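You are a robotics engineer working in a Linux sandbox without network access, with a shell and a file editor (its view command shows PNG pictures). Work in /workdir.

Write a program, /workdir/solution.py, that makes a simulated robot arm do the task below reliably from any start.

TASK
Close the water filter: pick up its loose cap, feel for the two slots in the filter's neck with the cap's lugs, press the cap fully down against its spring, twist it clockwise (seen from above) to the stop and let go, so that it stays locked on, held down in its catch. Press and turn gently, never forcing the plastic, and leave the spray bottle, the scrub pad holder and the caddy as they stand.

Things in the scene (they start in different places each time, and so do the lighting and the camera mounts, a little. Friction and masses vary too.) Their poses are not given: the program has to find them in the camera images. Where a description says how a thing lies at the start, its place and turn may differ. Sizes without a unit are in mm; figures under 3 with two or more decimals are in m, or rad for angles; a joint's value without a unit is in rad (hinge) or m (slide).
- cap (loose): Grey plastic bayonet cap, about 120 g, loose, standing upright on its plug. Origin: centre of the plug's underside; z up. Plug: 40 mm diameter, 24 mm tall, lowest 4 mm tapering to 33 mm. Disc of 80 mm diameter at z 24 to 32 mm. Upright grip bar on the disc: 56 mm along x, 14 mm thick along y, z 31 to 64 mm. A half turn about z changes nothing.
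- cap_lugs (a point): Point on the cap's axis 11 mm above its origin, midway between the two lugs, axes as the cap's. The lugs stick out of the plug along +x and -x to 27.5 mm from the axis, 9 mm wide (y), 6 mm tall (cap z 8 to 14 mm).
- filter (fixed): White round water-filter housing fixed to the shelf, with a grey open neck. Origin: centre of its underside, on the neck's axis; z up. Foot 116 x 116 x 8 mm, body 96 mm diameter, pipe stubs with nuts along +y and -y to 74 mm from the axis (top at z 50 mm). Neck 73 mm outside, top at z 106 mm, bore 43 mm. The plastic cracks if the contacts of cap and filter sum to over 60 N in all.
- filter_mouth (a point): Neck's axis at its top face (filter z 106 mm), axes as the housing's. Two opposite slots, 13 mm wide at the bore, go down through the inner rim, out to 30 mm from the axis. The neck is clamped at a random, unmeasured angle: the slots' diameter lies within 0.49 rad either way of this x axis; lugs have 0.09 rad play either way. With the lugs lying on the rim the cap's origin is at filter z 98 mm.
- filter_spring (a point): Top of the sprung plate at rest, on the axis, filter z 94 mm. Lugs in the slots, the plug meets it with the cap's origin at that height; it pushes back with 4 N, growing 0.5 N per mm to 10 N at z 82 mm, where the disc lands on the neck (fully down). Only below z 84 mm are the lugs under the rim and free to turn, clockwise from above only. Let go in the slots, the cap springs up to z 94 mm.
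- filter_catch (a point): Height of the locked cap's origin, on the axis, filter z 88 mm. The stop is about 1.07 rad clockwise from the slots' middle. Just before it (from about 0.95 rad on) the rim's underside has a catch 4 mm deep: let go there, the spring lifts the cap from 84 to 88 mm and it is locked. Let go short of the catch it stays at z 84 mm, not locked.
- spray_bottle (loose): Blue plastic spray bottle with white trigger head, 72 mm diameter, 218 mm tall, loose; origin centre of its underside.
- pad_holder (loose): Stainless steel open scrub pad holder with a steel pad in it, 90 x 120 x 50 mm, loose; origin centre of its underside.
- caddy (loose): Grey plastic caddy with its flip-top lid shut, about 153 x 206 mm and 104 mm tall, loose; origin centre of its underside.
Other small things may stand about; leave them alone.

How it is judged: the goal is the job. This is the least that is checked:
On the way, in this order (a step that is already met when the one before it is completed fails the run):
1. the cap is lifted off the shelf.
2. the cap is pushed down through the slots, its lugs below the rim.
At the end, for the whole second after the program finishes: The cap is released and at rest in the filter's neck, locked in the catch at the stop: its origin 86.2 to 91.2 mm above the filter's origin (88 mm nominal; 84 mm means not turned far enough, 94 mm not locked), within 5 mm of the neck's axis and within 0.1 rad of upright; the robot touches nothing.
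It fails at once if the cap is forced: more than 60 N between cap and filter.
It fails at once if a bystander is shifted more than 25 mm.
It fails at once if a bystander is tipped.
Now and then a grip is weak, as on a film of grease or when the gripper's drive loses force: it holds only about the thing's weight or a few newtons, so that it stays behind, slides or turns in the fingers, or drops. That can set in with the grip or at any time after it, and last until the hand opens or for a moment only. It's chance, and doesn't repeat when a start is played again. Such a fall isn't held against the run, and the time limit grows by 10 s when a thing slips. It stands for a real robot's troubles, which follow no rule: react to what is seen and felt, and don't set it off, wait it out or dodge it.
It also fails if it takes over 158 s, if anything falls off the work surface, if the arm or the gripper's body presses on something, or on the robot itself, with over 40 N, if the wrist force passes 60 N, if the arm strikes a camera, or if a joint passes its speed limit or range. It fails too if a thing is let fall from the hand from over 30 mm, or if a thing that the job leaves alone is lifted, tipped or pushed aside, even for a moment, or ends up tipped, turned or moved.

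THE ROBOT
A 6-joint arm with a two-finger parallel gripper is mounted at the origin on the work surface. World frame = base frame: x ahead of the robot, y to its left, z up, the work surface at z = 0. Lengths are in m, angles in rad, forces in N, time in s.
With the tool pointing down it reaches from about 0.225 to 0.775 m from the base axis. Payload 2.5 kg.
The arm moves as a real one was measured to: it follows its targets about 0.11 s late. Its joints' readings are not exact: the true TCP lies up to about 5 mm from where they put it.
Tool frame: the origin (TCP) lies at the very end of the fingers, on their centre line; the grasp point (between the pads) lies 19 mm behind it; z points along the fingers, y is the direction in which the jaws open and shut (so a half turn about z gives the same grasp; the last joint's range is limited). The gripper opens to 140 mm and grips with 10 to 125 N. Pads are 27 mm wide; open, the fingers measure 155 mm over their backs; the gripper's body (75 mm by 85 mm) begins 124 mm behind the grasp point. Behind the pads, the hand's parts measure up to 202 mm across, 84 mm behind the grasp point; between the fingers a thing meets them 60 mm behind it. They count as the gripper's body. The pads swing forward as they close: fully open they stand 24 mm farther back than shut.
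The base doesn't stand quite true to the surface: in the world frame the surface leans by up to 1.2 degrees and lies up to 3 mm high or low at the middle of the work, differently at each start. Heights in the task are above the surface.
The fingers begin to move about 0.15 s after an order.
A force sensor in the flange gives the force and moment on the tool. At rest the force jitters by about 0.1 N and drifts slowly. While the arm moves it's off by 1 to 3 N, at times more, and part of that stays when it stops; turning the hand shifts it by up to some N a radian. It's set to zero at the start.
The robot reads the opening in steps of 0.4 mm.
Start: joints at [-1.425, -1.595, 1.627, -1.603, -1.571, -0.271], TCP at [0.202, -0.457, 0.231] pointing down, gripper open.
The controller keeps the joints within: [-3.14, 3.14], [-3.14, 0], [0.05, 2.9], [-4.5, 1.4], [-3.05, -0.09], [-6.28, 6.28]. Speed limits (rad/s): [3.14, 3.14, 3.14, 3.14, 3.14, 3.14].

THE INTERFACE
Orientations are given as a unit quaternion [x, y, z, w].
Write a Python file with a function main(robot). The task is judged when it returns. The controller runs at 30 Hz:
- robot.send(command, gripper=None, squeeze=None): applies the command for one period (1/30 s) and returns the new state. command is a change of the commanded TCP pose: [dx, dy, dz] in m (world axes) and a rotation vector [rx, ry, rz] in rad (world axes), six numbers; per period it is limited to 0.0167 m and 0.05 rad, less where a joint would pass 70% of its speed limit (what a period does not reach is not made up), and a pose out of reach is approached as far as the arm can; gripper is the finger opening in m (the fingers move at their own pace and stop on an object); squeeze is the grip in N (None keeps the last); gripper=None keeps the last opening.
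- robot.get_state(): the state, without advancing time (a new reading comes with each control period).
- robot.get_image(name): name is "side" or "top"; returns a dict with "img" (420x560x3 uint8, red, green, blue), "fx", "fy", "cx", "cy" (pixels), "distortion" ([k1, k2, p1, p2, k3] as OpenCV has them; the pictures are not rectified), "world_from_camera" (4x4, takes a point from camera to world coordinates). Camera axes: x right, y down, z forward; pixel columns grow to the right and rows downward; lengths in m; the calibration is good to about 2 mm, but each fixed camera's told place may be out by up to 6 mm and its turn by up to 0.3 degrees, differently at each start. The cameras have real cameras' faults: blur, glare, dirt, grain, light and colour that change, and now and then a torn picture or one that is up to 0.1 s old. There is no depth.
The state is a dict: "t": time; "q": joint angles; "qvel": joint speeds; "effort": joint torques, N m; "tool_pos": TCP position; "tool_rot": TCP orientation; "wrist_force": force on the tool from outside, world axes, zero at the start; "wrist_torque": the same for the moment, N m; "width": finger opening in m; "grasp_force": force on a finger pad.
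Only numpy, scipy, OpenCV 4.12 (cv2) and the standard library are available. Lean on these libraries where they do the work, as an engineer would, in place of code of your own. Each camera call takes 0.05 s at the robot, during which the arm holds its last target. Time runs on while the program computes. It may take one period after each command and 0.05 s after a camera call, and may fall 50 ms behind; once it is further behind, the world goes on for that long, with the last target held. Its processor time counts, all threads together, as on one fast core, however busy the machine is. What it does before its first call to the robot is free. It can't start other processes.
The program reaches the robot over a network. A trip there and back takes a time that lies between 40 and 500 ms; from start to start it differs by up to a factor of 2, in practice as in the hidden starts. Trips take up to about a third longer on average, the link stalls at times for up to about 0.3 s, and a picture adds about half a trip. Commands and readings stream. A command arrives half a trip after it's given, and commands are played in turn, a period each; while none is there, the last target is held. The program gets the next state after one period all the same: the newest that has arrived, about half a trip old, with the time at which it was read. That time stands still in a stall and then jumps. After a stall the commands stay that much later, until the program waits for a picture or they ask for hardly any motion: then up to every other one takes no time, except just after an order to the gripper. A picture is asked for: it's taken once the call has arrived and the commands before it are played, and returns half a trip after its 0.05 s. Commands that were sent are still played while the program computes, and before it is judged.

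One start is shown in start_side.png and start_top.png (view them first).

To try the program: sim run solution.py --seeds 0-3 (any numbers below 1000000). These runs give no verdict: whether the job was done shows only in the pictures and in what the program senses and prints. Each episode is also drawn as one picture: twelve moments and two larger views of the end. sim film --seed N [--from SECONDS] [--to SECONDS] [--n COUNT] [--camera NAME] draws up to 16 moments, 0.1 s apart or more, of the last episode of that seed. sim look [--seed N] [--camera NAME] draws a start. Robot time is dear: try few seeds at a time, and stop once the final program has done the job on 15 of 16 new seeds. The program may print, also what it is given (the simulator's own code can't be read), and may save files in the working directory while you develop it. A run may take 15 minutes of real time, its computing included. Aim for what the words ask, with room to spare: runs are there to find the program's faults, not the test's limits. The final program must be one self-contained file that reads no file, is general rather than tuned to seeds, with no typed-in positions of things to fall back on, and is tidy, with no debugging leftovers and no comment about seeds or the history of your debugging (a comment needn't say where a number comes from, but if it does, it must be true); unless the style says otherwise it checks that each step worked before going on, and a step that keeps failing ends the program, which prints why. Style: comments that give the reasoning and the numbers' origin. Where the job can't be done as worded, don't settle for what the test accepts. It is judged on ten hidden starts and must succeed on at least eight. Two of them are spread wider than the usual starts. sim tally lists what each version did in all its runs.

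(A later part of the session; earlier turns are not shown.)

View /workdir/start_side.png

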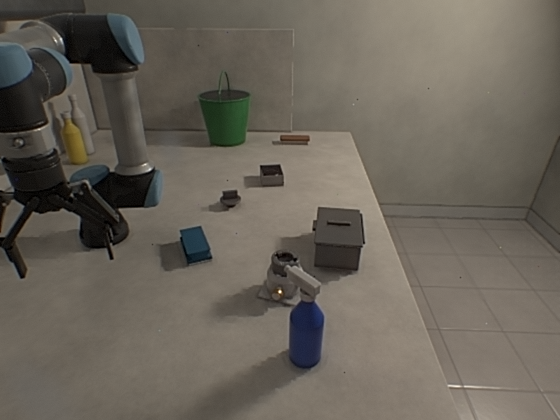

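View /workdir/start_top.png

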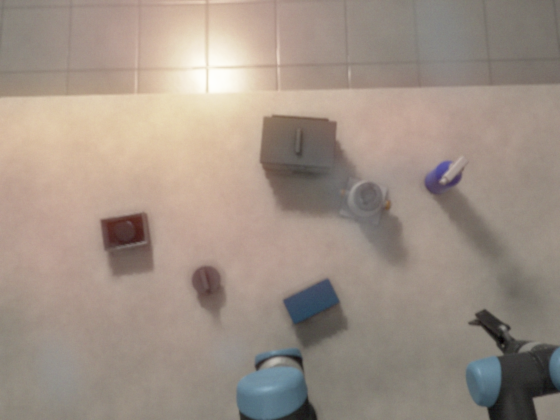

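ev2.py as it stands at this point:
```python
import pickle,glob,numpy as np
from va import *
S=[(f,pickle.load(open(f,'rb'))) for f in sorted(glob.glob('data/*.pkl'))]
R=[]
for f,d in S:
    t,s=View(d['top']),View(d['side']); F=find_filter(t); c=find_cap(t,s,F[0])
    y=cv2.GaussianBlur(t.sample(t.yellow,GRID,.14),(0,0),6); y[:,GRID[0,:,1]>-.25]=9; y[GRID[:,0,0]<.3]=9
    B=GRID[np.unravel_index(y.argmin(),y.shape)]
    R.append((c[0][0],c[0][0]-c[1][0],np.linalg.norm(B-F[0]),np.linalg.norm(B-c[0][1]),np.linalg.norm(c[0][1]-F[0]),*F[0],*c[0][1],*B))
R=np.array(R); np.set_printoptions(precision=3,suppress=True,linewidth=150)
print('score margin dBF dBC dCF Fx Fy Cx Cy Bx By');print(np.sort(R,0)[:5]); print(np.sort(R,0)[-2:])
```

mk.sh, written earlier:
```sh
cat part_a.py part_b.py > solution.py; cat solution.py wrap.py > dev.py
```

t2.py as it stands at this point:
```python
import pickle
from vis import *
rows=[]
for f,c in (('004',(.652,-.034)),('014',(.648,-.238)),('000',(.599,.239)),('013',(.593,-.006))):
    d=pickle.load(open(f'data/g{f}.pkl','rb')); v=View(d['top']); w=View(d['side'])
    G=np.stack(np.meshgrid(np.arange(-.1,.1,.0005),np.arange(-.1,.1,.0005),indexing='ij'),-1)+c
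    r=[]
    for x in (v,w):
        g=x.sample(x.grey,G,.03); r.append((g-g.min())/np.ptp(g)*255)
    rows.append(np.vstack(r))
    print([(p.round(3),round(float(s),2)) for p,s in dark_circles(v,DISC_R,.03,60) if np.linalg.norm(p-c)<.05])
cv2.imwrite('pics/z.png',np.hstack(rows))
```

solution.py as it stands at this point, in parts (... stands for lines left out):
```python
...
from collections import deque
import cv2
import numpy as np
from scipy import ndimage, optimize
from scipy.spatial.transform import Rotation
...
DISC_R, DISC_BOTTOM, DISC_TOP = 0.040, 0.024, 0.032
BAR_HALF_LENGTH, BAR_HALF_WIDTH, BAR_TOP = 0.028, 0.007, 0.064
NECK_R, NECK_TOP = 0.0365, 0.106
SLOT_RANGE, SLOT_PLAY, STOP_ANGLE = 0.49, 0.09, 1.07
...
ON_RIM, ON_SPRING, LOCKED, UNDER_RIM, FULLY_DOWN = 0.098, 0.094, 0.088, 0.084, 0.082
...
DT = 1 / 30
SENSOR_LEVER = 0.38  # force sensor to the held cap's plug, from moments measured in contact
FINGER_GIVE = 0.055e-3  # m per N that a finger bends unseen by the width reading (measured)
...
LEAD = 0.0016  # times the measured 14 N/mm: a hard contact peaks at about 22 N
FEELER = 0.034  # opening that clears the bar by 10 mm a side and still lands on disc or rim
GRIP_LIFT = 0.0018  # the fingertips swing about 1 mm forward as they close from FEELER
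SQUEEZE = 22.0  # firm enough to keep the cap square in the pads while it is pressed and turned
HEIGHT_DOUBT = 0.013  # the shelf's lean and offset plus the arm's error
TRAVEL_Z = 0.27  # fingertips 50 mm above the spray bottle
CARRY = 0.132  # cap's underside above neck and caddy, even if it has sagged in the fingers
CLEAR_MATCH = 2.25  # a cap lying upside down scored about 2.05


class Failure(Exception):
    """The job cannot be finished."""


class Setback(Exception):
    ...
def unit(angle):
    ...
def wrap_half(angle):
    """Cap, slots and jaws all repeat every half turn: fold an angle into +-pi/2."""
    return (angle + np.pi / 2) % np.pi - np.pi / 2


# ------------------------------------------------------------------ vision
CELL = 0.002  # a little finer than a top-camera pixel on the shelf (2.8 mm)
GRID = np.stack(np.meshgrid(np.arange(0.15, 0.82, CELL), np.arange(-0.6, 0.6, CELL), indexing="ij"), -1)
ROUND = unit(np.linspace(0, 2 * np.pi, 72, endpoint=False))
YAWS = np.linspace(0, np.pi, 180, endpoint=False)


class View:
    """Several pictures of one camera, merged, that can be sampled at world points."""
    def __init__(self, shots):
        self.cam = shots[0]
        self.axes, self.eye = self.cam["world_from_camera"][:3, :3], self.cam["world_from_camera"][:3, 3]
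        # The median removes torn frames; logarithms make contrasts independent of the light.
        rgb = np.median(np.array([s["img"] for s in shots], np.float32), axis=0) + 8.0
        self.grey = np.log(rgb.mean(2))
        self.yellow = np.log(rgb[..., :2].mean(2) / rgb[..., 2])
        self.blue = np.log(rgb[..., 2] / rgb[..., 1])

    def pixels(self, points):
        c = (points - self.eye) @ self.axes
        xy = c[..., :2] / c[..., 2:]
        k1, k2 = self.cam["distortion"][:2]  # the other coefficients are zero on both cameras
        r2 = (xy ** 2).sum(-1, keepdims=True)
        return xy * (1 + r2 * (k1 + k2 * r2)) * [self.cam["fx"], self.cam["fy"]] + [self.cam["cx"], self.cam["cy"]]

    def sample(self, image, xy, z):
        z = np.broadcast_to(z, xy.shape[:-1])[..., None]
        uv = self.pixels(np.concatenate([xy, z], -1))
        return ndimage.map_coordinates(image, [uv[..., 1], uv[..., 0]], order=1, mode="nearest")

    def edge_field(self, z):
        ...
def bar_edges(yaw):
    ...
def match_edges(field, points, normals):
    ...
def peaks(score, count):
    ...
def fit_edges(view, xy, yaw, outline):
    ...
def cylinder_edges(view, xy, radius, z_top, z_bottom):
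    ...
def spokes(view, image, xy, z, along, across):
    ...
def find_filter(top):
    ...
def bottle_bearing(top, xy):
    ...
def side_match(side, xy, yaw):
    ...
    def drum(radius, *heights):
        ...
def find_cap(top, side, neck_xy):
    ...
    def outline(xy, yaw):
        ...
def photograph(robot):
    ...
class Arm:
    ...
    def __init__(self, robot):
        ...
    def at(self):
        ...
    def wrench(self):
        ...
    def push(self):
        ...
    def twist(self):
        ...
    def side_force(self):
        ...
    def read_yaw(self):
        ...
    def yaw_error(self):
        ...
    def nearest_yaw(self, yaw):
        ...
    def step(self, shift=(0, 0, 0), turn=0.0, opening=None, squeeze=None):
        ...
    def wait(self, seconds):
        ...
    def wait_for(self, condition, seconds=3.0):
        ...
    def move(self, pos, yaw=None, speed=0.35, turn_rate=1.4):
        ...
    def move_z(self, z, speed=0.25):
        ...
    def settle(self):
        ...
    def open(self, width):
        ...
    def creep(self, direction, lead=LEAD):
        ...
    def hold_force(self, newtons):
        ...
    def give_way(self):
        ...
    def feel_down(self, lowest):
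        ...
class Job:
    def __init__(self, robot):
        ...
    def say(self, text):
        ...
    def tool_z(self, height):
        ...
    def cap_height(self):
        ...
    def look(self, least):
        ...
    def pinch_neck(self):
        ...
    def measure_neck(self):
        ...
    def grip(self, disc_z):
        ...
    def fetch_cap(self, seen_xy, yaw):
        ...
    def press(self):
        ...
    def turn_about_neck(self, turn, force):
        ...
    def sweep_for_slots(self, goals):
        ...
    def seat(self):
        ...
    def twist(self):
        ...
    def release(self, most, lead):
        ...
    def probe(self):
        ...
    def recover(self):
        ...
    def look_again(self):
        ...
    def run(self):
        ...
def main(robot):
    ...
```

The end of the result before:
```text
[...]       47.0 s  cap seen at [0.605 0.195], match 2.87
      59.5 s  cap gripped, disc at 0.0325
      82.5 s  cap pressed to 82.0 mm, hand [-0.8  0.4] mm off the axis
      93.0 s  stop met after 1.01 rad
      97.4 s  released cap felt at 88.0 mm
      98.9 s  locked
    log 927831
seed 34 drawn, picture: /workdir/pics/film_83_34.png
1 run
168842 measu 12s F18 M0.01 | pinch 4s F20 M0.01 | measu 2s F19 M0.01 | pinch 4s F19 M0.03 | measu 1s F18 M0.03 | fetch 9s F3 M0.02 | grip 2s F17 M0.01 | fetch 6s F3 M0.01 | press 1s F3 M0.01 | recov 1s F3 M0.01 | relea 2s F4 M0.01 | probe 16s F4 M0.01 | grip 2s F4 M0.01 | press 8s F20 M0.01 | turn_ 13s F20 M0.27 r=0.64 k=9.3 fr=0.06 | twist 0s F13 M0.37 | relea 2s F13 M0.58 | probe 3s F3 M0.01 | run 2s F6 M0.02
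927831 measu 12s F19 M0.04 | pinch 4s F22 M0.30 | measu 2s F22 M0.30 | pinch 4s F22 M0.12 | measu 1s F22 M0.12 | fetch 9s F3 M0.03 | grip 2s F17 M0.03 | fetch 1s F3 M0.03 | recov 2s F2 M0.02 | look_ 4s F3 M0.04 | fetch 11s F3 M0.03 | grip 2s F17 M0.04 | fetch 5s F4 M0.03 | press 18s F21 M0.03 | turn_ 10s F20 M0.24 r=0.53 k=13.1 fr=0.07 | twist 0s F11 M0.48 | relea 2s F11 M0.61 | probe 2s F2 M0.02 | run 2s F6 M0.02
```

```bash
cd /workdir; python3 - <<'E'
s=open('part_a.py').read()
a=s.index("        self.cam = shots[0]"); b=s.index("        # The median removes")
s=s[:a]+'''        cam = shots[0]
        pose = np.linalg.inv(cam["world_from_camera"])
        matrix = np.array([[cam["fx"], 0, cam["cx"]], [0, cam["fy"], cam["cy"]], [0, 0, 1]])
        self.calibration = (cv2.Rodrigues(pose[:3, :3])[0], pose[:3, 3], matrix, np.array(cam["distortion"], float))
        self.eye = np.array(cam["world_from_camera"])[:3, 3]
'''+s[b:]
a=s.index("        c = (points - self.eye)"); b=s.index("    def sample(")
s=s[:a]+'''        return cv2.projectPoints(points.reshape(-1, 3), *self.calibration)[0].reshape(*points.shape[:-1], 2)

'''+s[b:]
s=s.replace("CLEAR_MATCH = 2.25  # a cap lying upside down scored about 2.05","CLEAR_MATCH = 2.25  # find_cap's score for a well-seen upright cap is higher, for an overturned one about 2")
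s=s.replace("GRID = np.stack","# The part of the shelf that is searched: the area in front of the robot, out to its reach.\nGRID = np.stack")
s=s.replace("        # The median removes torn frames;","        # The median of three removes a torn frame;")
open('part_a.py','w').write(s)
E
sh mk.sh; sed 's/return max(candidates.*/return sorted(candidates,key=lambda c:-c[0])/' part_a.py > va.py; time python3 ev2.py; cat solution.py
```

```text
score margin dBF dBC dCF Fx Fy Cx Cy Bx By
[[ 2.048  0.121  0.158  0.128  0.154  0.383 -0.278  0.377 -0.268  0.444 -0.446]
 [ 2.124  0.304  0.161  0.137  0.163  0.384 -0.255  0.402 -0.256  0.488 -0.444]
 [ 2.226  0.345  0.168  0.144  0.176  0.398 -0.249  0.406 -0.253  0.49  -0.436]
 [ 2.297  0.381  0.182  0.182  0.177  0.404 -0.235  0.42  -0.238  0.494 -0.432]
 [ 2.307  0.476  0.186  0.188  0.188  0.407 -0.22   0.433 -0.221  0.496 -0.43 ]]
[[ 3.241  1.416  0.652  0.689  0.47   0.639  0.291  0.656  0.264  0.672 -0.332]
 [ 3.257  1.528  0.727  0.742  0.476  0.653  0.305  0.662  0.273  0.676 -0.306]]
"""Close the water filter's bayonet cap.

The cameras find the cap, the neck and the slots, but camera and arm errors add up to more than
the plug's 5 mm lead-in. So the empty fingers first measure the neck by touch, which also
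calibrates the top camera against the arm. The cap is then picked, felt into the slots, pressed,
turned to the stop and released, and its height is felt to confirm that it is locked.

Readings come back up to 0.7 s after a command and the arm is stiff. Every move into contact
therefore limits how far the command may run ahead of the last reading, which bounds the force
whatever the link does.
"""
from collections import deque

import cv2
import numpy as np
from scipy import ndimage, optimize
from scipy.spatial.transform import Rotation

# ---- Geometry from the task description (m, rad) ----
DISC_R, DISC_BOTTOM, DISC_TOP = 0.040, 0.024, 0.032
BAR_HALF_LENGTH, BAR_HALF_WIDTH, BAR_TOP = 0.028, 0.007, 0.064
NECK_R, NECK_TOP = 0.0365, 0.106
SLOT_RANGE, SLOT_PLAY, STOP_ANGLE = 0.49, 0.09, 1.07
# Heights of the cap's origin above the filter's.
ON_RIM, ON_SPRING, LOCKED, UNDER_RIM, FULLY_DOWN = 0.098, 0.094, 0.088, 0.084, 0.082

# ---- The robot ----
DT = 1 / 30
SENSOR_LEVER = 0.38  # force sensor to the held cap's plug, from moments measured in contact
FINGER_GIVE = 0.055e-3  # m per N that a finger bends unseen by the width reading (measured)

# ---- Choices ----
LEAD = 0.0016  # times the measured 14 N/mm: a hard contact peaks at about 22 N
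FEELER = 0.034  # opening that clears the bar by 10 mm a side and still lands on disc or rim
GRIP_LIFT = 0.0018  # the fingertips swing about 1 mm forward as they close from FEELER
SQUEEZE = 22.0  # firm enough to keep the cap square in the pads while it is pressed and turned
HEIGHT_DOUBT = 0.013  # the shelf's lean and offset plus the arm's error
TRAVEL_Z = 0.27  # fingertips 50 mm above the spray bottle
CARRY = 0.132  # cap's underside above neck and caddy, even if it has sagged in the fingers
CLEAR_MATCH = 2.25  # find_cap's score for a well-seen upright cap is higher, for an overturned one about 2


class Failure(Exception):
    """The job cannot be finished."""


class Setback(Exception):
    """A step did not work, but the job can be taken up again."""


def unit(angle):
    return np.stack([np.cos(angle), np.sin(angle)], -1)


def wrap_half(angle):
    """Cap, slots and jaws all repeat every half turn: fold an angle into +-pi/2."""
    return (angle + np.pi / 2) % np.pi - np.pi / 2


# ------------------------------------------------------------------ vision
CELL = 0.002  # a little finer than a top-camera pixel on the shelf (2.8 mm)
# The part of the shelf that is searched: the area in front of the robot, out to its reach.
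GRID = np.stack(np.meshgrid(np.arange(0.15, 0.82, CELL), np.arange(-0.6, 0.6, CELL), indexing="ij"), -1)
ROUND = unit(np.linspace(0, 2 * np.pi, 72, endpoint=False))
YAWS = np.linspace(0, np.pi, 180, endpoint=False)


class View:
    """Several pictures of one camera, merged, that can be sampled at world points."""

    def __init__(self, shots):
        cam = shots[0]
        pose = np.linalg.inv(cam["world_from_camera"])
        matrix = np.array([[cam["fx"], 0, cam["cx"]], [0, cam["fy"], cam["cy"]], [0, 0, 1]])
        self.calibration = (cv2.Rodrigues(pose[:3, :3])[0], pose[:3, 3], matrix, np.array(cam["distortion"], float))
        self.eye = np.array(cam["world_from_camera"])[:3, 3]
        # The median of three removes a torn frame; logarithms make contrasts independent of the light.
        rgb = np.median(np.array([s["img"] for s in shots], np.float32), axis=0) + 8.0
        self.grey = np.log(rgb.mean(2))
        self.yellow = np.log(rgb[..., :2].mean(2) / rgb[..., 2])
        self.blue = np.log(rgb[..., 2] / rgb[..., 1])

    def pixels(self, points):
        return cv2.projectPoints(points.reshape(-1, 3), *self.calibration)[0].reshape(*points.shape[:-1], 2)

    def sample(self, image, xy, z):
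        z = np.broadcast_to(z, xy.shape[:-1])[..., None]
        uv = self.pixels(np.concatenate([xy, z], -1))
        return ndimage.map_coordinates(image, [uv[..., 1], uv[..., 0]], order=1, mode="nearest")

    def edge_field(self, z):
        """Brightness gradient on the plane at height z, saturated so that faint edges count too."""
        gx, gy = np.gradient(cv2.GaussianBlur(self.sample(self.grey, GRID, z), (0, 0), 0.8))
        norm = np.hypot(gx, gy) + 0.015
        return gx / norm, gy / norm


def bar_edges(yaw):
    """Points round the bar's top face and their normals towards the bright side (inwards)."""
    long_side, short_side = np.linspace(-0.024, 0.024, 16), np.linspace(-0.003, 0.003, 4)
    edges = [(a, s * BAR_HALF_WIDTH, 0, -s) for s in (1, -1) for a in long_side]
    edges += [(s * BAR_HALF_LENGTH, b, -s, 0) for s in (1, -1) for b in short_side]
    edges, axes = np.array(edges), unit(np.array([yaw, yaw + np.pi / 2]))
    return edges[:, :2] @ axes, edges[:, 2:] @ axes


def match_edges(field, points, normals):
    """For each grid cell, how well the gradients follow the normals of an outline centred there."""
    half = int(np.abs(points).max() / CELL) + 3
    kernel = np.zeros((2 * half + 1, 2 * half + 1, 2), np.float32)
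    np.add.at(kernel, tuple((points / CELL + half).round().astype(int).T), normals / len(points))
    return sum(cv2.filter2D(g, -1, np.ascontiguousarray(kernel[..., i])) for i, g in enumerate(field))


def peaks(score, count):
    cells = np.argwhere(score == ndimage.maximum_filter(score, 11))
    return [tuple(c) for c in cells[np.argsort(-score[tuple(cells.T)])[:count]]]


def fit_edges(view, xy, yaw, outline):
    """Refine a pose to a fraction of a pixel; also returns the share of edge points that fit."""
    steps = np.arange(-0.006, 0.0061, 0.0004)
    for _ in range(3):
        points, normals, z = outline(xy, yaw)
        rays = view.sample(view.grey, xy + points[:, None] + normals[:, None] * steps[:, None], z[:, None])
        slope = ndimage.gaussian_filter1d(rays, 2.5, axis=1, order=1, mode="nearest")
        found = steps[slope.argmax(1)]
        weight = np.clip(slope.max(1) / (abs(np.median(slope.max(1))) + 1e-9), 0, 1)
        lever = points[:, 0] * normals[:, 1] - points[:, 1] * normals[:, 0]
        # Unknowns: shift, turn (as arc length at 30 mm) and the blur's bias on all edges.
        model = np.c_[normals, lever / 0.03, np.ones(len(z))]
        p = optimize.least_squares(lambda p: np.r_[weight * (model @ p - found), 0.1 * p], np.zeros(4),
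                                   loss="cauchy", f_scale=0.0007).x
        xy, yaw = xy + p[:2], yaw + p[2] / 0.03
    return xy, yaw, np.mean(np.abs(model @ p - found) < 0.0015)


def cylinder_edges(view, xy, radius, z_top, z_bottom):
    """An upright dark cylinder's outline is its bottom edge on the camera's side, else its top edge."""
    return radius * ROUND, ROUND, np.where(ROUND @ (view.eye[:2] - xy) > 0, z_bottom, z_top)


def spokes(view, image, xy, z, along, across):
    """Mean of the image over a patch turned about xy, for each of YAWS."""
    a, c = (m.ravel()[:, None] for m in np.meshgrid(along, across))
    return view.sample(image, xy + unit(YAWS)[:, None] * a + unit(YAWS + np.pi / 2)[:, None] * c, z).mean(1)


def find_filter(top):
    """The neck is the dark circle with a brass nut on either side.

    Returns its xy, the slots' yaw (two dark spots in the rim) and the housing's yaw, or None.
    """
    best = (0, None, None)
    for cell in peaks(match_edges(top.edge_field(NECK_TOP), NECK_R * ROUND, ROUND), 15):
        # The grey neck rises about 24 mm from the white shoulder (seen in the side pictures).
        xy = fit_edges(top, GRID[cell], 0, lambda p, _: cylinder_edges(top, p, NECK_R, NECK_TOP, 0.082))[0]
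        ends = [spokes(top, top.yellow, xy, 0.038, [s * 0.064, s * 0.068], [-0.004, 0, 0.004]) for s in (1, -1)]
        brass = np.minimum(*ends) - np.median(ends)
        if brass.max() > best[0]:
            best = (brass.max(), xy, YAWS[brass.argmax()] + np.pi / 2)
    contrast, xy, housing_yaw = best
    if contrast < 0.06:  # the filter gives 0.2 to 0.4, other round things 0.02 at most
        return None
    radii = np.array([0.023, 0.025, 0.027])
    shade = spokes(top, top.grey, xy, NECK_TOP, np.r_[radii, -radii], np.linspace(-0.005, 0.005, 5))
    shade[np.abs(wrap_half(YAWS - housing_yaw)) > SLOT_RANGE + 0.15] = np.inf
    return xy, YAWS[shade.argmin()], housing_yaw


def bottle_bearing(top, xy):
    """Direction from xy to the spray bottle if it is near (the bluest thing around); else arbitrary."""
    near = np.linalg.norm(GRID - xy, axis=-1) < 0.26
    blue = cv2.GaussianBlur(top.sample(top.blue, GRID, 0.12), (0, 0), 0.012 / CELL)
    dx, dy = GRID[near][blue[near].argmax()] - xy
    return np.arctan2(dy, dx)


def side_match(side, xy, yaw):
    """How well an upright cap's silhouette fits the side picture, within the calibrations' slack."""
    def drum(radius, *heights):
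        return [(*(radius * u), z) for u in ROUND[::3] for z in heights]

    bar = [(*(a * BAR_HALF_LENGTH * unit(yaw) + b * BAR_HALF_WIDTH * unit(yaw + np.pi / 2)), z)
           for a in (-1, 1) for b in (-1, 1) for z in (DISC_TOP, BAR_TOP)]
    origin = np.r_[xy, 0]
    corner, zoom = side.pixels(origin) - 40, 4
    mask = np.zeros((80 * zoom, 80 * zoom), np.uint8)
    for part in (drum(0.020, 0.002, DISC_BOTTOM), drum(DISC_R, DISC_BOTTOM, DISC_TOP), bar):
        px = (side.pixels(origin + np.array(part)) - corner) * zoom
        cv2.fillConvexPoly(mask, cv2.convexHull(px.round().astype(np.int32)), 255)
    line = max(cv2.findContours(mask, cv2.RETR_EXTERNAL, cv2.CHAIN_APPROX_NONE)[0], key=len)[:, 0]
    tangent = (np.roll(line, -3, 0) - np.roll(line, 3, 0))[::3].astype(float)
    normals = tangent[:, ::-1] * [-1, 1] / (np.linalg.norm(tangent, axis=1, keepdims=True) + 1e-9)
    shifts = np.mgrid[-7:7.1:0.7, -7:7.1:0.7].reshape(2, -1).T
    at = (line[::3] / zoom + corner + shifts[:, None]).astype(np.float32)
    gy, gx = np.gradient(cv2.GaussianBlur(side.grey, (0, 0), 0.7))
    norm = np.hypot(gx, gy) + 0.04
    score = sum(cv2.remap(g / norm, at, None, cv2.INTER_LINEAR) @ n for g, n in zip((gx, gy), normals.T))
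    return score.max() / len(normals)


def find_cap(top, side, neck_xy):
    """The upright cap is a dark disc with a lighter bar on it. Returns the best match's score, xy and yaw."""
    def outline(xy, yaw):
        points, normals = bar_edges(yaw)
        bar = (points, normals, np.full(len(points), BAR_TOP))
        return map(np.concatenate, zip(cylinder_edges(top, xy, DISC_R, DISC_TOP, DISC_BOTTOM), bar))

    yaws, field = YAWS[::8], top.edge_field(BAR_TOP)
    bars = np.array([match_edges(field, *bar_edges(yaw)) for yaw in yaws])
    score = bars.max(0) + match_edges(top.edge_field(DISC_TOP), DISC_R * ROUND, ROUND)
    score[np.linalg.norm(GRID - neck_xy, axis=-1) < 0.07] = 0
    candidates = []
    for cell in peaks(score, 10):
        xy, yaw, share = fit_edges(top, GRID[cell], yaws[bars[(slice(None), *cell)].argmax()], outline)
        # The cap's grey is 0.35 to 0.75 darker than the shelf (in log brightness); the steel pad
        # is mostly darker still, and the bottle's trigger head lighter.
        inside, around = (top.sample(top.grey, xy + ROUND[:, None] * np.array(radii)[:, None], DISC_TOP)
                          for radii in ([0.01, 0.02, 0.03], [0.06, 0.08, 0.10]))
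        off_tone = max(abs(np.percentile(around, 75) - np.percentile(inside, 70) - 0.55) - 0.2, 0)
        candidates.append((score[cell] + share + side_match(side, xy, yaw) - 1.5 * off_tone, xy, yaw))
    return max(candidates, key=lambda c: c[0])


def photograph(robot):
    return View([robot.get_image("top") for _ in range(3)]), View([robot.get_image("side")])


# ------------------------------------------------------------------ arm
class Arm:
    """Keeps the commanded pose (position and yaw; the tool always points down) and the last reading."""

    def __init__(self, robot):
        self.robot = robot
        self.state = robot.get_state()
        self.home = self.at.copy()
        self.pos, self.yaw = self.at.copy(), self.read_yaw()
        self.zero = np.zeros(6)
        self.recent = deque([np.zeros(6)], maxlen=8)
        self.holding = False

    @property
    def at(self):
        return np.asarray(self.state["tool_pos"], float)

    @property
    def wrench(self):
        return np.mean(list(self.recent)[-2:], axis=0) - self.zero

    @property
    def push(self):
        return self.wrench[2]

    @property
    def twist(self):
        """Moment that resists a clockwise turn."""
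        return self.wrench[5]

    @property
    def side_force(self):
        """Sideways force on the plug, taken from the moments: they drift far less than the forces."""
        return np.array([-self.wrench[4], self.wrench[3]]) / SENSOR_LEVER

    def read_yaw(self):
        x = Rotation.from_quat(self.state["tool_rot"]).apply([1, 0, 0])
        return np.arctan2(x[1], x[0])

    def yaw_error(self):
        """How far the reading is anticlockwise of the command."""
        return (self.read_yaw() - self.yaw + np.pi) % (2 * np.pi) - np.pi

    def nearest_yaw(self, yaw):
        """The equivalent grasp that is quickest to reach and leaves the last joint room for the twist."""
        options = wrap_half(yaw) + np.pi * np.arange(-1, 2)
        options = options[(options > -3.8) & (options < 2.5)]
        return options[np.abs(options - self.yaw).argmin()]

    def step(self, shift=(0, 0, 0), turn=0.0, opening=None, squeeze=None):
        self.pos, self.yaw = self.pos + shift, self.yaw + turn
        self.state = self.robot.send([*shift, 0, 0, turn], opening, squeeze)
        self.recent.append(np.r_[self.state["wrist_force"], self.state["wrist_torque"]])
        if self.holding and self.state["width"] < BAR_HALF_WIDTH:
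            self.holding = False
            raise Setback("the cap slipped out of the fingers")

    def wait(self, seconds):
        """Waits by the readings' clock, so that a stalled link doesn't cut the wait short."""
        for _ in range(round(seconds / DT / 2)):
            self.step()
        end = self.state["t"] + seconds / 2
        while self.state["t"] < end:
            self.step()

    def wait_for(self, condition, seconds=3.0):
        for _ in range(round(seconds / DT)):
            if condition():
< truncated lines 306-351 >
...ntil they touch; returns that height, or None if nothing is there."""
        self.settle()
        while self.at[2] > lowest:
            # A cap riding on the spring pushes back with under 3 N, too near the wrist sensor's
            # drift to rely on; the pads' own force reading doesn't drift.
            if self.push > 4.0 or (self.push > 0.8 and self.state["grasp_force"] > 1.0):
                return self.at[2]
            self.step((0, 0, self.creep(-1)))
        return None


# ------------------------------------------------------------------ the job
class Job:
    def __init__(self, robot):
        self.robot, self.arm = robot, Arm(robot)
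        self.seen_neck = self.neck = None  # the neck's axis by the camera and by touch
        self.neck_z = None  # tool height at which the fingertips, FEELER apart, touch the neck's top
        self.slot_yaw = self.housing_yaw = self.bottle_bearing = None

    def say(self, text):
        print(f"{self.robot.get_state()['t']:6.1f} s  {text}")

    def tool_z(self, height):
        """Tool height that puts the gripped cap's origin at `height` above the filter's."""
        return self.neck_z - NECK_TOP + height + DISC_TOP + GRIP_LIFT

    def cap_height(self):
        return self.arm.at[2] - self.tool_z(0)

    def look(self, least):
        """Finds the cap and, the first time, the filter. The arm must be out of the top camera's way.

        An upright cap scores 2.0 (in deep shadow) to 3.2. Below CLEAR_MATCH new pictures are
        taken, and the best of them must score `least`.
        """
        best = (0, None, None)
        for _ in range(3):
            top, side = photograph(self.robot)
            if self.seen_neck is None:
                found = find_filter(top)
                if found is None:
                    continue
                self.seen_neck, self.slot_yaw, self.housing_yaw = found
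                self.bottle_bearing = bottle_bearing(top, self.seen_neck)
            best = max(best, find_cap(top, side, self.seen_neck), key=lambda match: match[0])
            if best[0] > CLEAR_MATCH:
                break
        if self.seen_neck is None:
            raise Failure("no filter in sight")
        if best[0] < least:
            raise Failure(f"no upright cap in sight (best match {best[0]:.2f})")
        self.say(f"cap seen at {best[1].round(3)}, match {best[0]:.2f}")
        return best[1:]

    def pinch_neck(self):
        """Closes the jaws lightly on the fixed neck; returns its axis, corrected along the jaws."""
        arm = self.arm
        arm.settle()
        for width in np.arange(arm.state["width"], 2 * NECK_R - 0.008, -0.035 * DT):
            arm.step(opening=width, squeeze=10)
        if not arm.wait_for(lambda: arm.state["grasp_force"] > 3):
            raise Failure("the neck is not where the camera shows it")
        arm.wait(0.9)
        jaws = unit(arm.yaw + np.pi / 2)
        force = arm.wrench[:2] @ jaws
        # The nearer finger touches first and stalls both; the side force tells which one it is.
        bend = FINGER_GIVE * (arm.state["grasp_force"] + abs(force) / 2)
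        off_centre = np.sign(force) * (arm.state["width"] / 2 - NECK_R + bend)
        return arm.pos[:2] + jaws * ((arm.at - arm.pos)[:2] @ jaws + off_centre)

    def measure_neck(self):
        """Feels the neck's top, then its axis with two pinches at right angles."""
        arm, wide = self.arm, 0.120  # 23 mm a side: more than camera and arm errors together
        # The open hand is 0.2 m across at the height of the bottle's head: keep the jaws at
        # least 45 degrees off it, in both pinches and in the turn between them.
        first_yaw = arm.nearest_yaw(self.bottle_bearing + np.pi / 4)
        arm.step(opening=FEELER)
        arm.move_z(TRAVEL_Z)
        arm.move([*self.seen_neck, TRAVEL_Z], first_yaw)
        arm.move_z(NECK_TOP + HEIGHT_DOUBT)
        self.neck_z = arm.feel_down(NECK_TOP - HEIGHT_DOUBT - 0.005)
        if self.neck_z is None:
            raise Failure("the neck is not where the camera shows it")
        arm.move_z(self.neck_z + 0.004)
        self.neck = self.seen_neck
        # At the neck's diameter the pads stand about 5 mm back, so they overlap it by about 11 mm.
        for yaw in (first_yaw, first_yaw - np.pi / 2):
            arm.step(opening=wide)
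            arm.wait(0.5)
            arm.move([*self.neck, self.neck_z - 0.016], yaw, speed=0.1)
            self.neck = self.pinch_neck()
        arm.step(opening=0.095)
        arm.move([*self.neck, arm.pos[2]])
        arm.move_z(self.tool_z(CARRY))
        self.say(f"neck felt at {self.neck.round(4)}, {(1000 * (self.neck - self.seen_neck)).round(1)} mm "
                 f"from where it was seen; top at {self.neck_z:.4f}")

    def grip(self, disc_z):
        """Grips the bar with the fingertips just above the disc, where they back up the pads' friction."""
        arm = self.arm
        arm.move_z(disc_z + GRIP_LIFT)
        for _ in range(3):
            # Closing slowly slides the cap to the middle of the jaws without tipping it.
            for width in np.arange(FEELER, 0.008, -0.04 * DT):
                arm.step(opening=width, squeeze=SQUEEZE)
            arm.step(opening=0.0)
            arm.wait_for(lambda: arm.state["width"] < 2 * BAR_HALF_WIDTH + 0.0015, 2.0)
            arm.wait(0.3)
            if abs(arm.state["width"] - 2 * BAR_HALF_WIDTH) > 0.002:
                raise Setback(f"the fingers closed to {1000 * arm.state['width']:.0f} mm, not on the bar")
            if arm.state["grasp_force"] > 0.6 * SQUEEZE:
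                arm.holding = True
                return
            self.say("the grip is weak; gripping again")
            arm.open(FEELER)
        raise Setback("the grip stays weak")

    def fetch_cap(self, seen_xy, yaw):
        """Picks the cap off the shelf and brings it over the neck, lugs in line with the slots as seen."""
        arm = self.arm
        xy = seen_xy + self.neck - self.seen_neck
        arm.step(opening=FEELER)
        arm.move([*xy, arm.pos[2]], arm.nearest_yaw(yaw))
        arm.move_z(DISC_TOP + HEIGHT_DOUBT)
        disc_z = arm.feel_down(DISC_TOP - HEIGHT_DOUBT - 0.005)
        if disc_z is None:
            raise Setback("the cap is not where the camera shows it")
        self.grip(disc_z)
        self.say(f"cap gripped, disc at {disc_z:.4f}")
        arm.move_z(self.tool_z(CARRY), speed=0.15)
        self.slot_yaw = arm.nearest_yaw(self.slot_yaw)
        arm.move([*self.neck, arm.pos[2]], self.slot_yaw, speed=0.2)
        arm.settle()

    def press(self):
        """Lowers the cap, giving way sideways, until something solid stops it.

        Returns whether it came down against the spring, whose steady 4 to 10 N marks the last
        12 mm however the cap sits in the fingers.
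        """
        arm, trace = self.arm, []
        solid = 13.0  # more than the spring ever gives, with room for the sensor's error
        while self.cap_height() > FULLY_DOWN - 0.006:
            trace.append((arm.at[2], arm.push))
            last = np.array(trace[-30:])
            if len(last) == 30 and np.ptp(last[:, 0]) < 0.0003 and last[:, 1].min() > solid - 2:
                z, force = np.array(trace).T
                before = force[(z > arm.at[2] + 0.004) & (z < arm.at[2] + 0.009)]
                return len(before) > 0 and np.percentile(before, 20) > 3.0
            if len(trace) * DT > 35:
                raise Setback("the cap does not come to rest")
            if arm.push > solid:
                rise = max(arm.hold_force(solid + 3), 0)
            else:
                rise = arm.creep(-1, 2.5 * LEAD if self.cap_height() > NECK_TOP + 0.006 else LEAD)
            arm.step((*arm.give_way(), rise))
        raise Setback("the cap met no stop")

    def turn_about_neck(self, turn, force):
        """One period of pressing and turning about the neck's axis, which the hand may be a little off."""
        arm = self.arm
        x, y = arm.pos[:2] - self.neck
        arm.step((*(turn * np.array([-y, x]) + arm.give_way()), arm.hold_force(force)), turn)

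    def sweep_for_slots(self, goals):
        """Slides the lugs lightly over the rim to each yaw in `goals` until they drop. Uses up the goals."""
        arm = self.arm
        rim_z = arm.at[2]
        while arm.push > 2.5 and arm.at[2] > rim_z - 0.001:
            if not goals:
                raise Setback("the lugs found no slots")
            direction = np.sign(goals[0] - arm.yaw)
            if -direction * arm.twist > 0.35:
                # One lug has dipped in and met its slot's wall: the slots' middle is just behind.
                goals.popleft()
                arm.move(arm.pos, arm.yaw + arm.yaw_error() - direction * SLOT_PLAY)
                arm.wait(0.8)
                return
            if abs(goals[0] - arm.yaw) < 0.01:
                goals.popleft()
            # At most 0.1 rad is under way when the drop is felt: well within the slots' 0.18 rad of play.
            speed = 0.17 if abs(arm.yaw_error()) < 0.1 else 0.0
            self.turn_about_neck(direction * speed * DT, 9.0)

    def seat(self):
        """Works the cap down through the slots until its disc lies on the neck."""
        arm = self.arm
        start, along, from_above = arm.yaw, unit(arm.yaw), self.cap_height() > LOCKED + 0.003
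        middle = start + wrap_half(self.housing_yaw - start)
        # First close to where the camera saw the slots, then over their whole range.
        sweeps = deque([start + 0.22, start - 0.22, middle - SLOT_RANGE - 0.1, middle + SLOT_RANGE + 0.1])
        # The grip centres the cap across the bar, so only its place along the bar is in doubt.
        hops = deque([0.006, -0.006, 0.012, -0.012])
        for _ in range(10):
            on_spring = self.press()
            height = self.cap_height()
            self.say(f"cap pressed to {1000 * height:.1f} mm, "
                     f"hand {(1000 * (arm.pos[:2] - self.neck)).round(1)} mm off the axis")
            if height < UNDER_RIM:
                if from_above:
                    self.slot_yaw = arm.yaw
                return
            if on_spring or not ON_SPRING + 0.001 < height < NECK_TOP + 0.003:
                raise Setback("the cap has shifted in the fingers")
            if height < ON_RIM + 0.003:
                self.sweep_for_slots(sweeps)
            elif hops:
                arm.move_z(self.tool_z(NECK_TOP + 0.005))
                arm.move([*(self.neck + hops.popleft() * along), arm.pos[2]])
                arm.settle()
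            else:
                break
        raise Setback("the plug does not go into the neck")

    def twist(self):
        """Turns the pressed cap clockwise until it meets the stop."""
        arm, friction = self.arm, []
        limit = 0.35  # N m, until the friction has been felt; that takes about 0.1
        while arm.twist < limit:
            turned = self.slot_yaw - arm.yaw
            if turned > STOP_ANGLE + SLOT_PLAY + 0.2 or arm.state["width"] > 2 * BAR_HALF_WIDTH + 0.003:
                raise Setback("the cap turns in the fingers")
            # Against a stop the hand builds up 15 N m/rad (measured), so it creeps wherever a lug
            # can meet one: leaving the slots and nearing the end. The lead then adds 0.4 N m at most.
            free = 2 * SLOT_PLAY < turned - arm.yaw_error() and turned < STOP_ANGLE - SLOT_PLAY - 0.04
            if free:
                friction.append(arm.twist)
            elif len(friction) > 15:
                limit = np.median(friction) + 0.17
            lead = 0.25 if free else 0.028
            self.turn_about_neck(-np.clip((lead - arm.yaw_error()) / 0.12, 0, 0.35) * DT, 12.0)
        # Back to where the lugs just touched the stop, so that they rise freely.
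        arm.move(arm.pos, arm.yaw + arm.yaw_error() + 0.02)
        self.say(f"stop met after {self.slot_yaw - arm.yaw:.2f} rad")

    def release(self, most, lead):
        """Eases the cap up by `most`, or until the hand no longer bears the spring, and opens."""
        arm = self.arm
        top = arm.at[2] + most
        arm.holding = False
        while arm.push > 1.5 and arm.pos[2] < top:
            arm.step((*arm.give_way(), arm.creep(1, lead)))
        arm.open(FEELER)

    def probe(self):
        """Feels for the disc of a cap in the neck. Returns the tool's height there, or None."""
        arm = self.arm
        arm.move([*self.neck, arm.pos[2] + 0.002])
        return arm.feel_down(self.tool_z(FULLY_DOWN - 0.005))

    def recover(self):
        """Frees the hand after a setback. Returns the probed disc if the cap is in the neck."""
        arm = self.arm
        was_holding, arm.holding = arm.holding, False
        arm.wait(0.9)
        if np.linalg.norm(arm.pos[:2] - self.neck) > 0.02:
            arm.open(FEELER)
            return None
        if was_holding:
            # A bar that has lagged behind the turning hand holds the 27 mm pads apart: turn back to it.
            lag = np.arcsin(np.clip((arm.state["width"] - 2 * BAR_HALF_WIDTH) / 0.027, 0, 0.6))
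            arm.move(arm.pos, arm.yaw + lag, turn_rate=0.4)
        self.release(ON_SPRING - FULLY_DOWN, 0.7 * LEAD)
        return self.probe()

    def look_again(self):
        arm = self.arm
        arm.move_z(TRAVEL_Z)
        arm.move([*arm.home[:2], TRAVEL_Z], arm.nearest_yaw(arm.yaw))
        return self.look(CLEAR_MATCH)  # a fallen cap may have tipped over, so nothing less will do

    def run(self):
        arm = self.arm
        cap = self.look(1.8)
        self.measure_neck()
        disc_z = None  # where the disc was felt, while the cap stands in the neck
        for attempt in range(4):
            try:
                if disc_z is not None:
                    self.grip(disc_z)
                else:
                    self.fetch_cap(*(self.look_again() if attempt else cap))
                self.seat()
                self.twist()
                # The catch is 6 mm up; the spring does the last of it, so the hand never pulls on the lugs.
                self.release(0.004, LEAD)
                disc_z = self.probe()
            except Setback as setback:
                self.say(f"setback: {setback}")
                disc_z = self.recover()
            if disc_z is not None:
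                height = disc_z + GRIP_LIFT - self.tool_z(0)
                self.say(f"released cap felt at {1000 * height:.1f} mm")
                # Locked means the catch's height, and that only well round from the slots.
                if abs(height - LOCKED) < 0.002 and self.slot_yaw - arm.yaw > STOP_ANGLE / 2:
                    arm.move_z(self.tool_z(CARRY + 0.02))
                    arm.settle()
                    self.say("locked")
                    return
        raise Failure("the cap is not locked after four attempts")


def main(robot):
    try:
        Job(robot).run()
    except Failure as failure:
        print("Giving up:", failure)

real	1m0.815s
user	0m55.880s
sys	0m5.580s
```

```bash
cd /workdir; sim run solution.py --seeds 500-507 | grep -vE "neck felt|gripped"
```

```text
seed 500: ran (78.05 s, 1.02 s of it while the program computed)
  peaks (forces smoothed over 0.04 s; joint_speed as a share of its limit): {'wrist_N': 21.56, 'joint_speed': 0.44}
  printed:
       3.7 s  cap seen at [ 0.482 -0.128], match 3.07
      57.6 s  cap pressed to 81.8 mm, hand [-0.7 -0.1] mm off the axis
      70.9 s  stop met after 1.11 rad
      74.8 s  released cap felt at 87.8 mm
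      76.3 s  locked
seed 501: ran (76.17 s, 1.01 s of it while the program computed)
  peaks (forces smoothed over 0.04 s; joint_speed as a share of its limit): {'wrist_N': 21.35, 'joint_speed': 0.44}
  printed:
       3.6 s  cap seen at [0.482 0.18 ], match 2.91
      57.0 s  cap pressed to 82.0 mm, hand [-0.7  0.2] mm off the axis
      68.8 s  stop met after 1.06 rad
      72.9 s  released cap felt at 88.1 mm
      74.4 s  locked
seed 502: ran (84.09 s, 0.92 s of it while the program computed)
  peaks (forces smoothed over 0.04 s; joint_speed as a share of its limit): {'wrist_N': 20.02, 'joint_speed': 0.44}
  printed:
       4.1 s  cap seen at [ 0.518 -0.199], match 2.87
      62.8 s  cap pressed to 81.9 mm, hand [-1.4 -0.1] mm off the axis
      76.2 s  stop met after 1.08 rad
      80.7 s  released cap felt at 87.9 mm
      82.3 s  locked
seed 503: ran (78.4 s, 0.97 s of it while the program computed)
  peaks (forces smoothed over 0.04 s; joint_speed as a share of its limit): {'wrist_N': 21.97, 'joint_speed': 0.44}
  printed:
       3.6 s  cap seen at [ 0.427 -0.159], match 2.96
      58.9 s  cap pressed to 82.6 mm, hand [0.7 0.6] mm off the axis
      71.0 s  stop met after 1.07 rad
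      75.2 s  released cap felt at 88.5 mm
      76.6 s  locked
seed 504: ran (80.18 s, 0.92 s of it while the program computed)
  peaks (forces smoothed over 0.04 s; joint_speed as a share of its limit): {'wrist_N': 18.25, 'joint_speed': 0.44}
  printed:
       4.1 s  cap seen at [ 0.526 -0.152], match 2.41
      59.3 s  cap pressed to 81.8 mm, hand [-1.2 -0.3] mm off the axis
      72.1 s  stop met after 1.04 rad
      76.8 s  released cap felt at 88.1 mm
      78.4 s  locked
seed 505: ran (73.5 s, 0.94 s of it while the program computed)
  peaks (forces smoothed over 0.04 s; joint_speed as a share of its limit): {'wrist_N': 21.87, 'joint_speed': 0.54}
  printed:
       3.0 s  cap seen at [ 0.569 -0.016], match 2.76
      55.6 s  cap pressed to 82.2 mm, hand [-0.7 -0.4] mm off the axis
      66.4 s  stop met after 1.05 rad
      70.5 s  released cap felt at 88.1 mm
      71.8 s  locked
seed 506: ran (81.85 s, 1.02 s of it while the program computed)
  peaks (forces smoothed over 0.04 s; joint_speed as a share of its limit): {'wrist_N': 22.59, 'joint_speed': 0.63}
  printed:
       3.7 s  cap seen at [0.412 0.268], match 2.85
      63.4 s  cap pressed to 82.1 mm, hand [1.6 0.3] mm off the axis
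      73.7 s  stop met after 1.01 rad
      78.6 s  released cap felt at 87.9 mm
      80.1 s  locked
seed 507: ran (82.42 s, 0.92 s of it while the program computed)
  peaks (forces smoothed over 0.04 s; joint_speed as a share of its limit): {'wrist_N': 21.63, 'joint_speed': 0.44}
  printed:
       3.9 s  cap seen at [0.551 0.2  ], match 2.86
      62.1 s  cap pressed to 81.8 mm, hand [1.4 0.2] mm off the axis
      74.5 s  stop met after 1.04 rad
      79.0 s  released cap felt at 88.1 mm
      80.6 s  locked
seed 500 drawn, picture: /workdir/pics/film_91_500.png
seed 501 drawn, picture: /workdir/pics/film_91_501.png
seed 502 drawn, picture: /workdir/pics/film_91_502.png
seed 503 drawn, picture: /workdir/pics/film_91_503.png
seed 504 drawn, picture: /workdir/pics/film_91_504.png
seed 505 drawn, picture: /workdir/pics/film_91_505.png
seed 506 drawn, picture: /workdir/pics/film_91_506.png
seed 507 drawn, picture: /workdir/pics/film_91_507.png
8 run
```

```bash
cd /workdir; sim run solution.py --seeds 508-515 | grep -vE "neck felt|gripped|drawn"; sim tally; python3 - <<'E'
import cv2,glob,numpy as np
T=[]
for s in range(500,516):
    im=cv2.imread(glob.glob(f'pics/film_*_{s}.png')[0]); a=cv2.resize(im[:225,:300],(600,450))[80:420,200:560]; b=im[675:,600:][80:420,200:560]
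    t=cv2.resize(np.hstack([a,b]),(480,227),interpolation=cv2.INTER_AREA); cv2.putText(t,str(s),(2,14),0,.5,(0,255,255)); T.append(t)
cv2.imwrite('pics/z.png',np.vstack([np.hstack(T[i:i+4]) for i in range(0,16,4)]))
E
```

View /workdir/pics/z.png

```text
seed 508: ran (73.88 s, 1.05 s of it while the program computed)
  peaks (forces smoothed over 0.04 s; joint_speed as a share of its limit): {'wrist_N': 21.35, 'joint_speed': 0.44}
  printed:
       3.3 s  cap seen at [ 0.599 -0.089], match 2.95
      55.5 s  cap pressed to 82.2 mm, hand [-1.  -0.1] mm off the axis
      66.7 s  stop met after 1.08 rad
      70.8 s  released cap felt at 88.4 mm
      72.2 s  locked
seed 509: ran (77.34 s, 0.98 s of it while the program computed)
  peaks (forces smoothed over 0.04 s; joint_speed as a share of its limit): {'wrist_N': 21.41, 'joint_speed': 0.48}
  printed:
       4.0 s  cap seen at [ 0.46  -0.012], match 2.34
      57.3 s  cap pressed to 82.1 mm, hand [-0.1  0.2] mm off the axis
      69.5 s  stop met after 1.03 rad
      73.9 s  released cap felt at 87.8 mm
      75.5 s  locked
seed 510: ran (85.39 s, 0.97 s of it while the program computed)
  peaks (forces smoothed over 0.04 s; joint_speed as a share of its limit): {'wrist_N': 20.19, 'joint_speed': 0.44}
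  printed:
       4.1 s  cap seen at [0.516 0.116], match 2.96
      39.0 s  the grip is weak; gripping again
      64.4 s  cap pressed to 82.0 mm, hand [-0.5  0.2] mm off the axis
      77.2 s  stop met after 1.04 rad
      81.9 s  released cap felt at 88.3 mm
      83.5 s  locked
seed 511: ran (65.08 s, 0.95 s of it while the program computed)
  peaks (forces smoothed over 0.04 s; joint_speed as a share of its limit): {'wrist_N': 22.15, 'joint_speed': 0.44}
  printed:
       3.1 s  cap seen at [0.517 0.045], match 3.08
      48.5 s  cap pressed to 82.7 mm, hand [-0.8  0.4] mm off the axis
      58.0 s  stop met after 1.03 rad
      62.0 s  released cap felt at 88.3 mm
      63.4 s  locked
seed 512: ran (86.57 s, 0.94 s of it while the program computed)
  peaks (forces smoothed over 0.04 s; joint_speed as a share of its limit): {'wrist_N': 19.87, 'joint_speed': 0.43}
  printed:
       4.0 s  cap seen at [0.539 0.074], match 2.79
      64.8 s  cap pressed to 81.9 mm, hand [-0.3  0.2] mm off the axis
      78.0 s  stop met after 1.06 rad
      83.3 s  released cap felt at 87.8 mm
      84.8 s  locked
seed 513: ran (75.68 s, 0.94 s of it while the program computed)
  peaks (forces smoothed over 0.04 s; joint_speed as a share of its limit): {'wrist_N': 18.47, 'joint_speed': 0.44}
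  printed:
       3.6 s  cap seen at [ 0.537 -0.067], match 2.88
      56.0 s  cap pressed to 81.7 mm, hand [-0.5 -0.1] mm off the axis
      68.1 s  stop met after 1.08 rad
      72.5 s  released cap felt at 88.0 mm
      73.9 s  locked
seed 514: ran (88.08 s, 0.9 s of it while the program computed)
  peaks (forces smoothed over 0.04 s; joint_speed as a share of its limit): {'wrist_N': 21.71, 'joint_speed': 0.63}
  printed:
       3.9 s  cap seen at [0.447 0.138], match 3.06
      66.8 s  cap pressed to 81.8 mm, hand [0.5 0.5] mm off the axis
      79.2 s  stop met after 1.04 rad
      84.6 s  released cap felt at 88.0 mm
      86.2 s  locked
seed 515: ran (93.1 s, 2.12 s of it while the program computed)
  peaks (forces smoothed over 0.04 s; joint_speed as a share of its limit): {'wrist_N': 21.43, 'joint_speed': 0.56}
  printed:
      12.1 s  cap seen at [ 0.533 -0.224], match 2.01
      72.1 s  cap pressed to 82.9 mm, hand [-0.9 -0. ] mm off the axis
      84.9 s  stop met after 1.04 rad
      89.7 s  released cap felt at 88.5 mm
      91.2 s  locked
8 run
versions 1-4: 23 runs
version 5, dev.py: 4 runs, on seeds 14-17; peak wrist force 21 N, highest fall 0 mm, largest shift of a thing to be left alone 0 mm
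version 6, dev1.py: 1 runs, on seeds 20; peak wrist force 22 N, highest fall 0 mm, largest shift of a thing to be left alone 0 mm
version 7, dev2.py: 1 runs, on seeds 6; peak wrist force 21 N, highest fall 0 mm, largest shift of a thing to be left alone 0 mm
version 8, dev.py: 8 runs, on seeds 100-107; peak wrist force 22 N, highest fall 0 mm, largest shift of a thing to be left alone 0 mm
version 9, dev_carry.py: 1 runs, on seeds 30; peak wrist force 65 N, highest fall 104 mm, largest shift of a thing to be left alone 0 mm
version 10, dev_sag.py: 1 runs, on seeds 31; peak wrist force 22 N, highest fall 0 mm, largest shift of a thing to be left alone 0 mm
version 11, dev_twist.py: 1 runs, on seeds 32; peak wrist force 22 N, highest fall 0 mm, largest shift of a thing to be left alone 0 mm
version 12, dev_neck.py: 1 runs, on seeds 33; peak wrist force 21 N, highest fall 16 mm, largest shift of a thing to be left alone 0 mm
version 13, grab.py: 40 runs, on seeds 200-239; peak wrist force 0 N, highest fall 0 mm, largest shift of a thing to be left alone 0 mm
version 14, dev_neck.py: 1 runs, on seeds 33; peak wrist force 20 N, highest fall 16 mm, largest shift of a thing to be left alone 0 mm
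version 15, dev_lift.py: 1 runs, on seeds 34; peak wrist force 22 N, highest fall 0 mm, largest shift of a thing to be left alone 0 mm
version 16, solution.py as it stands: 16 runs, on seeds 500-515; peak wrist force 23 N, highest fall 0 mm, largest shift of a thing to be left alone 0 mm
```

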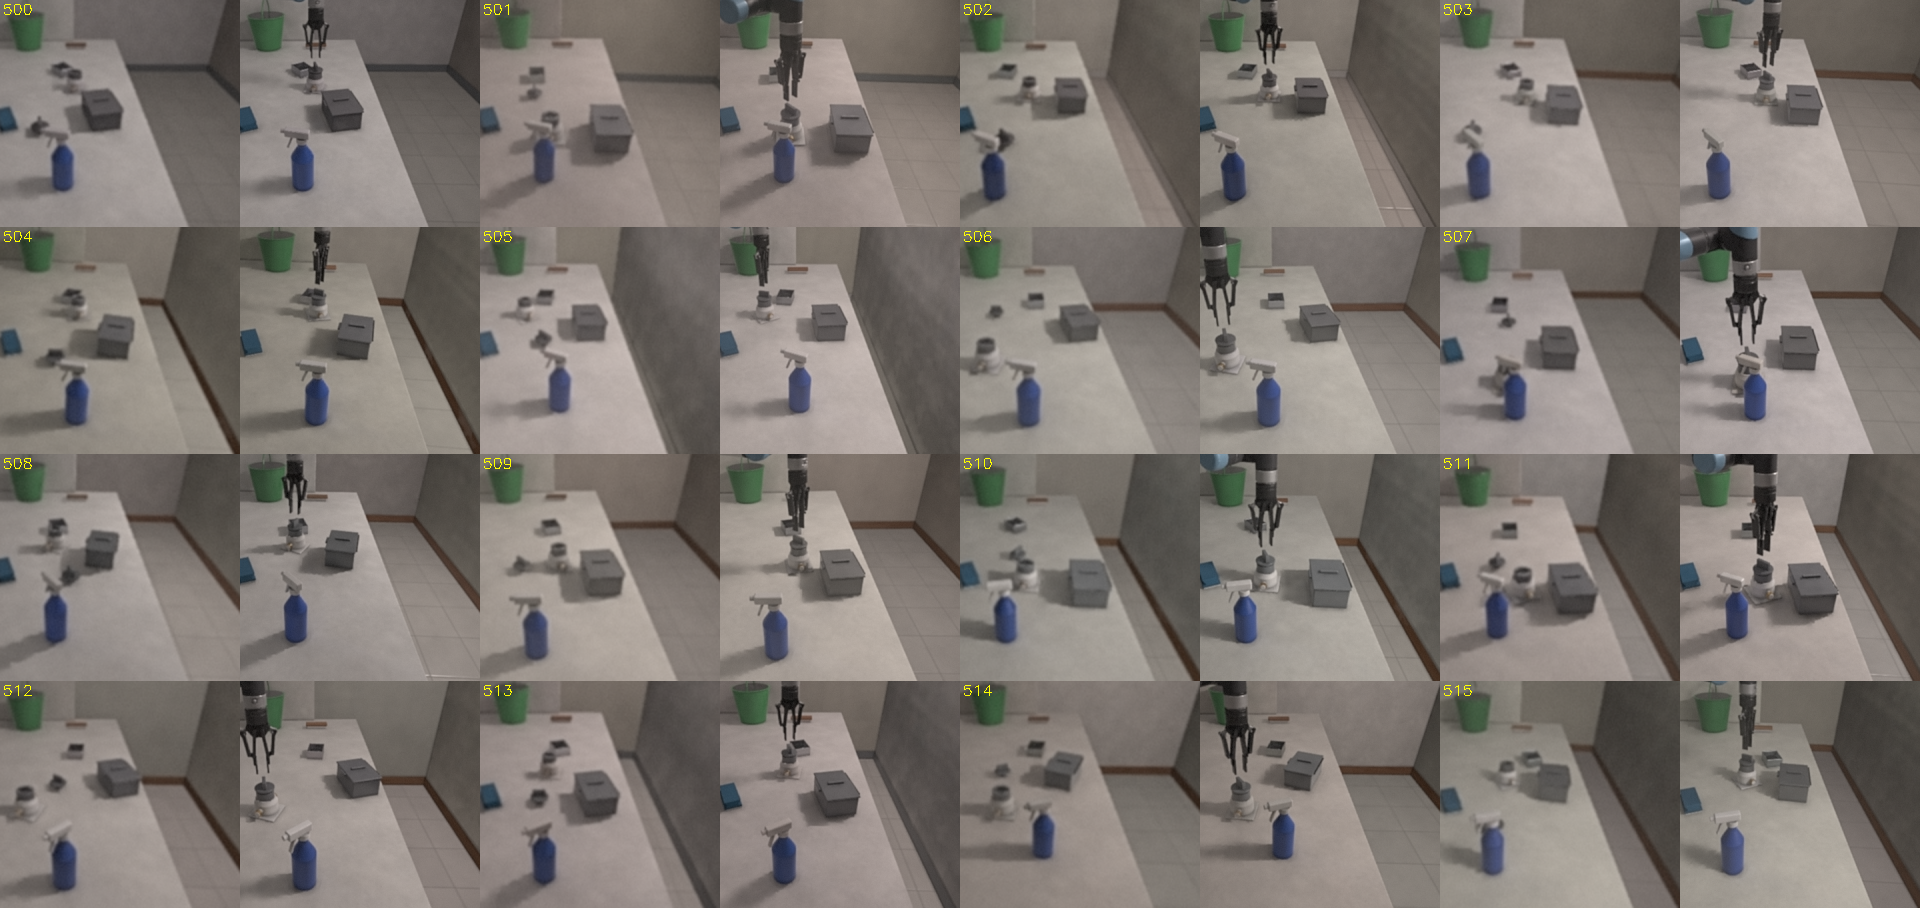

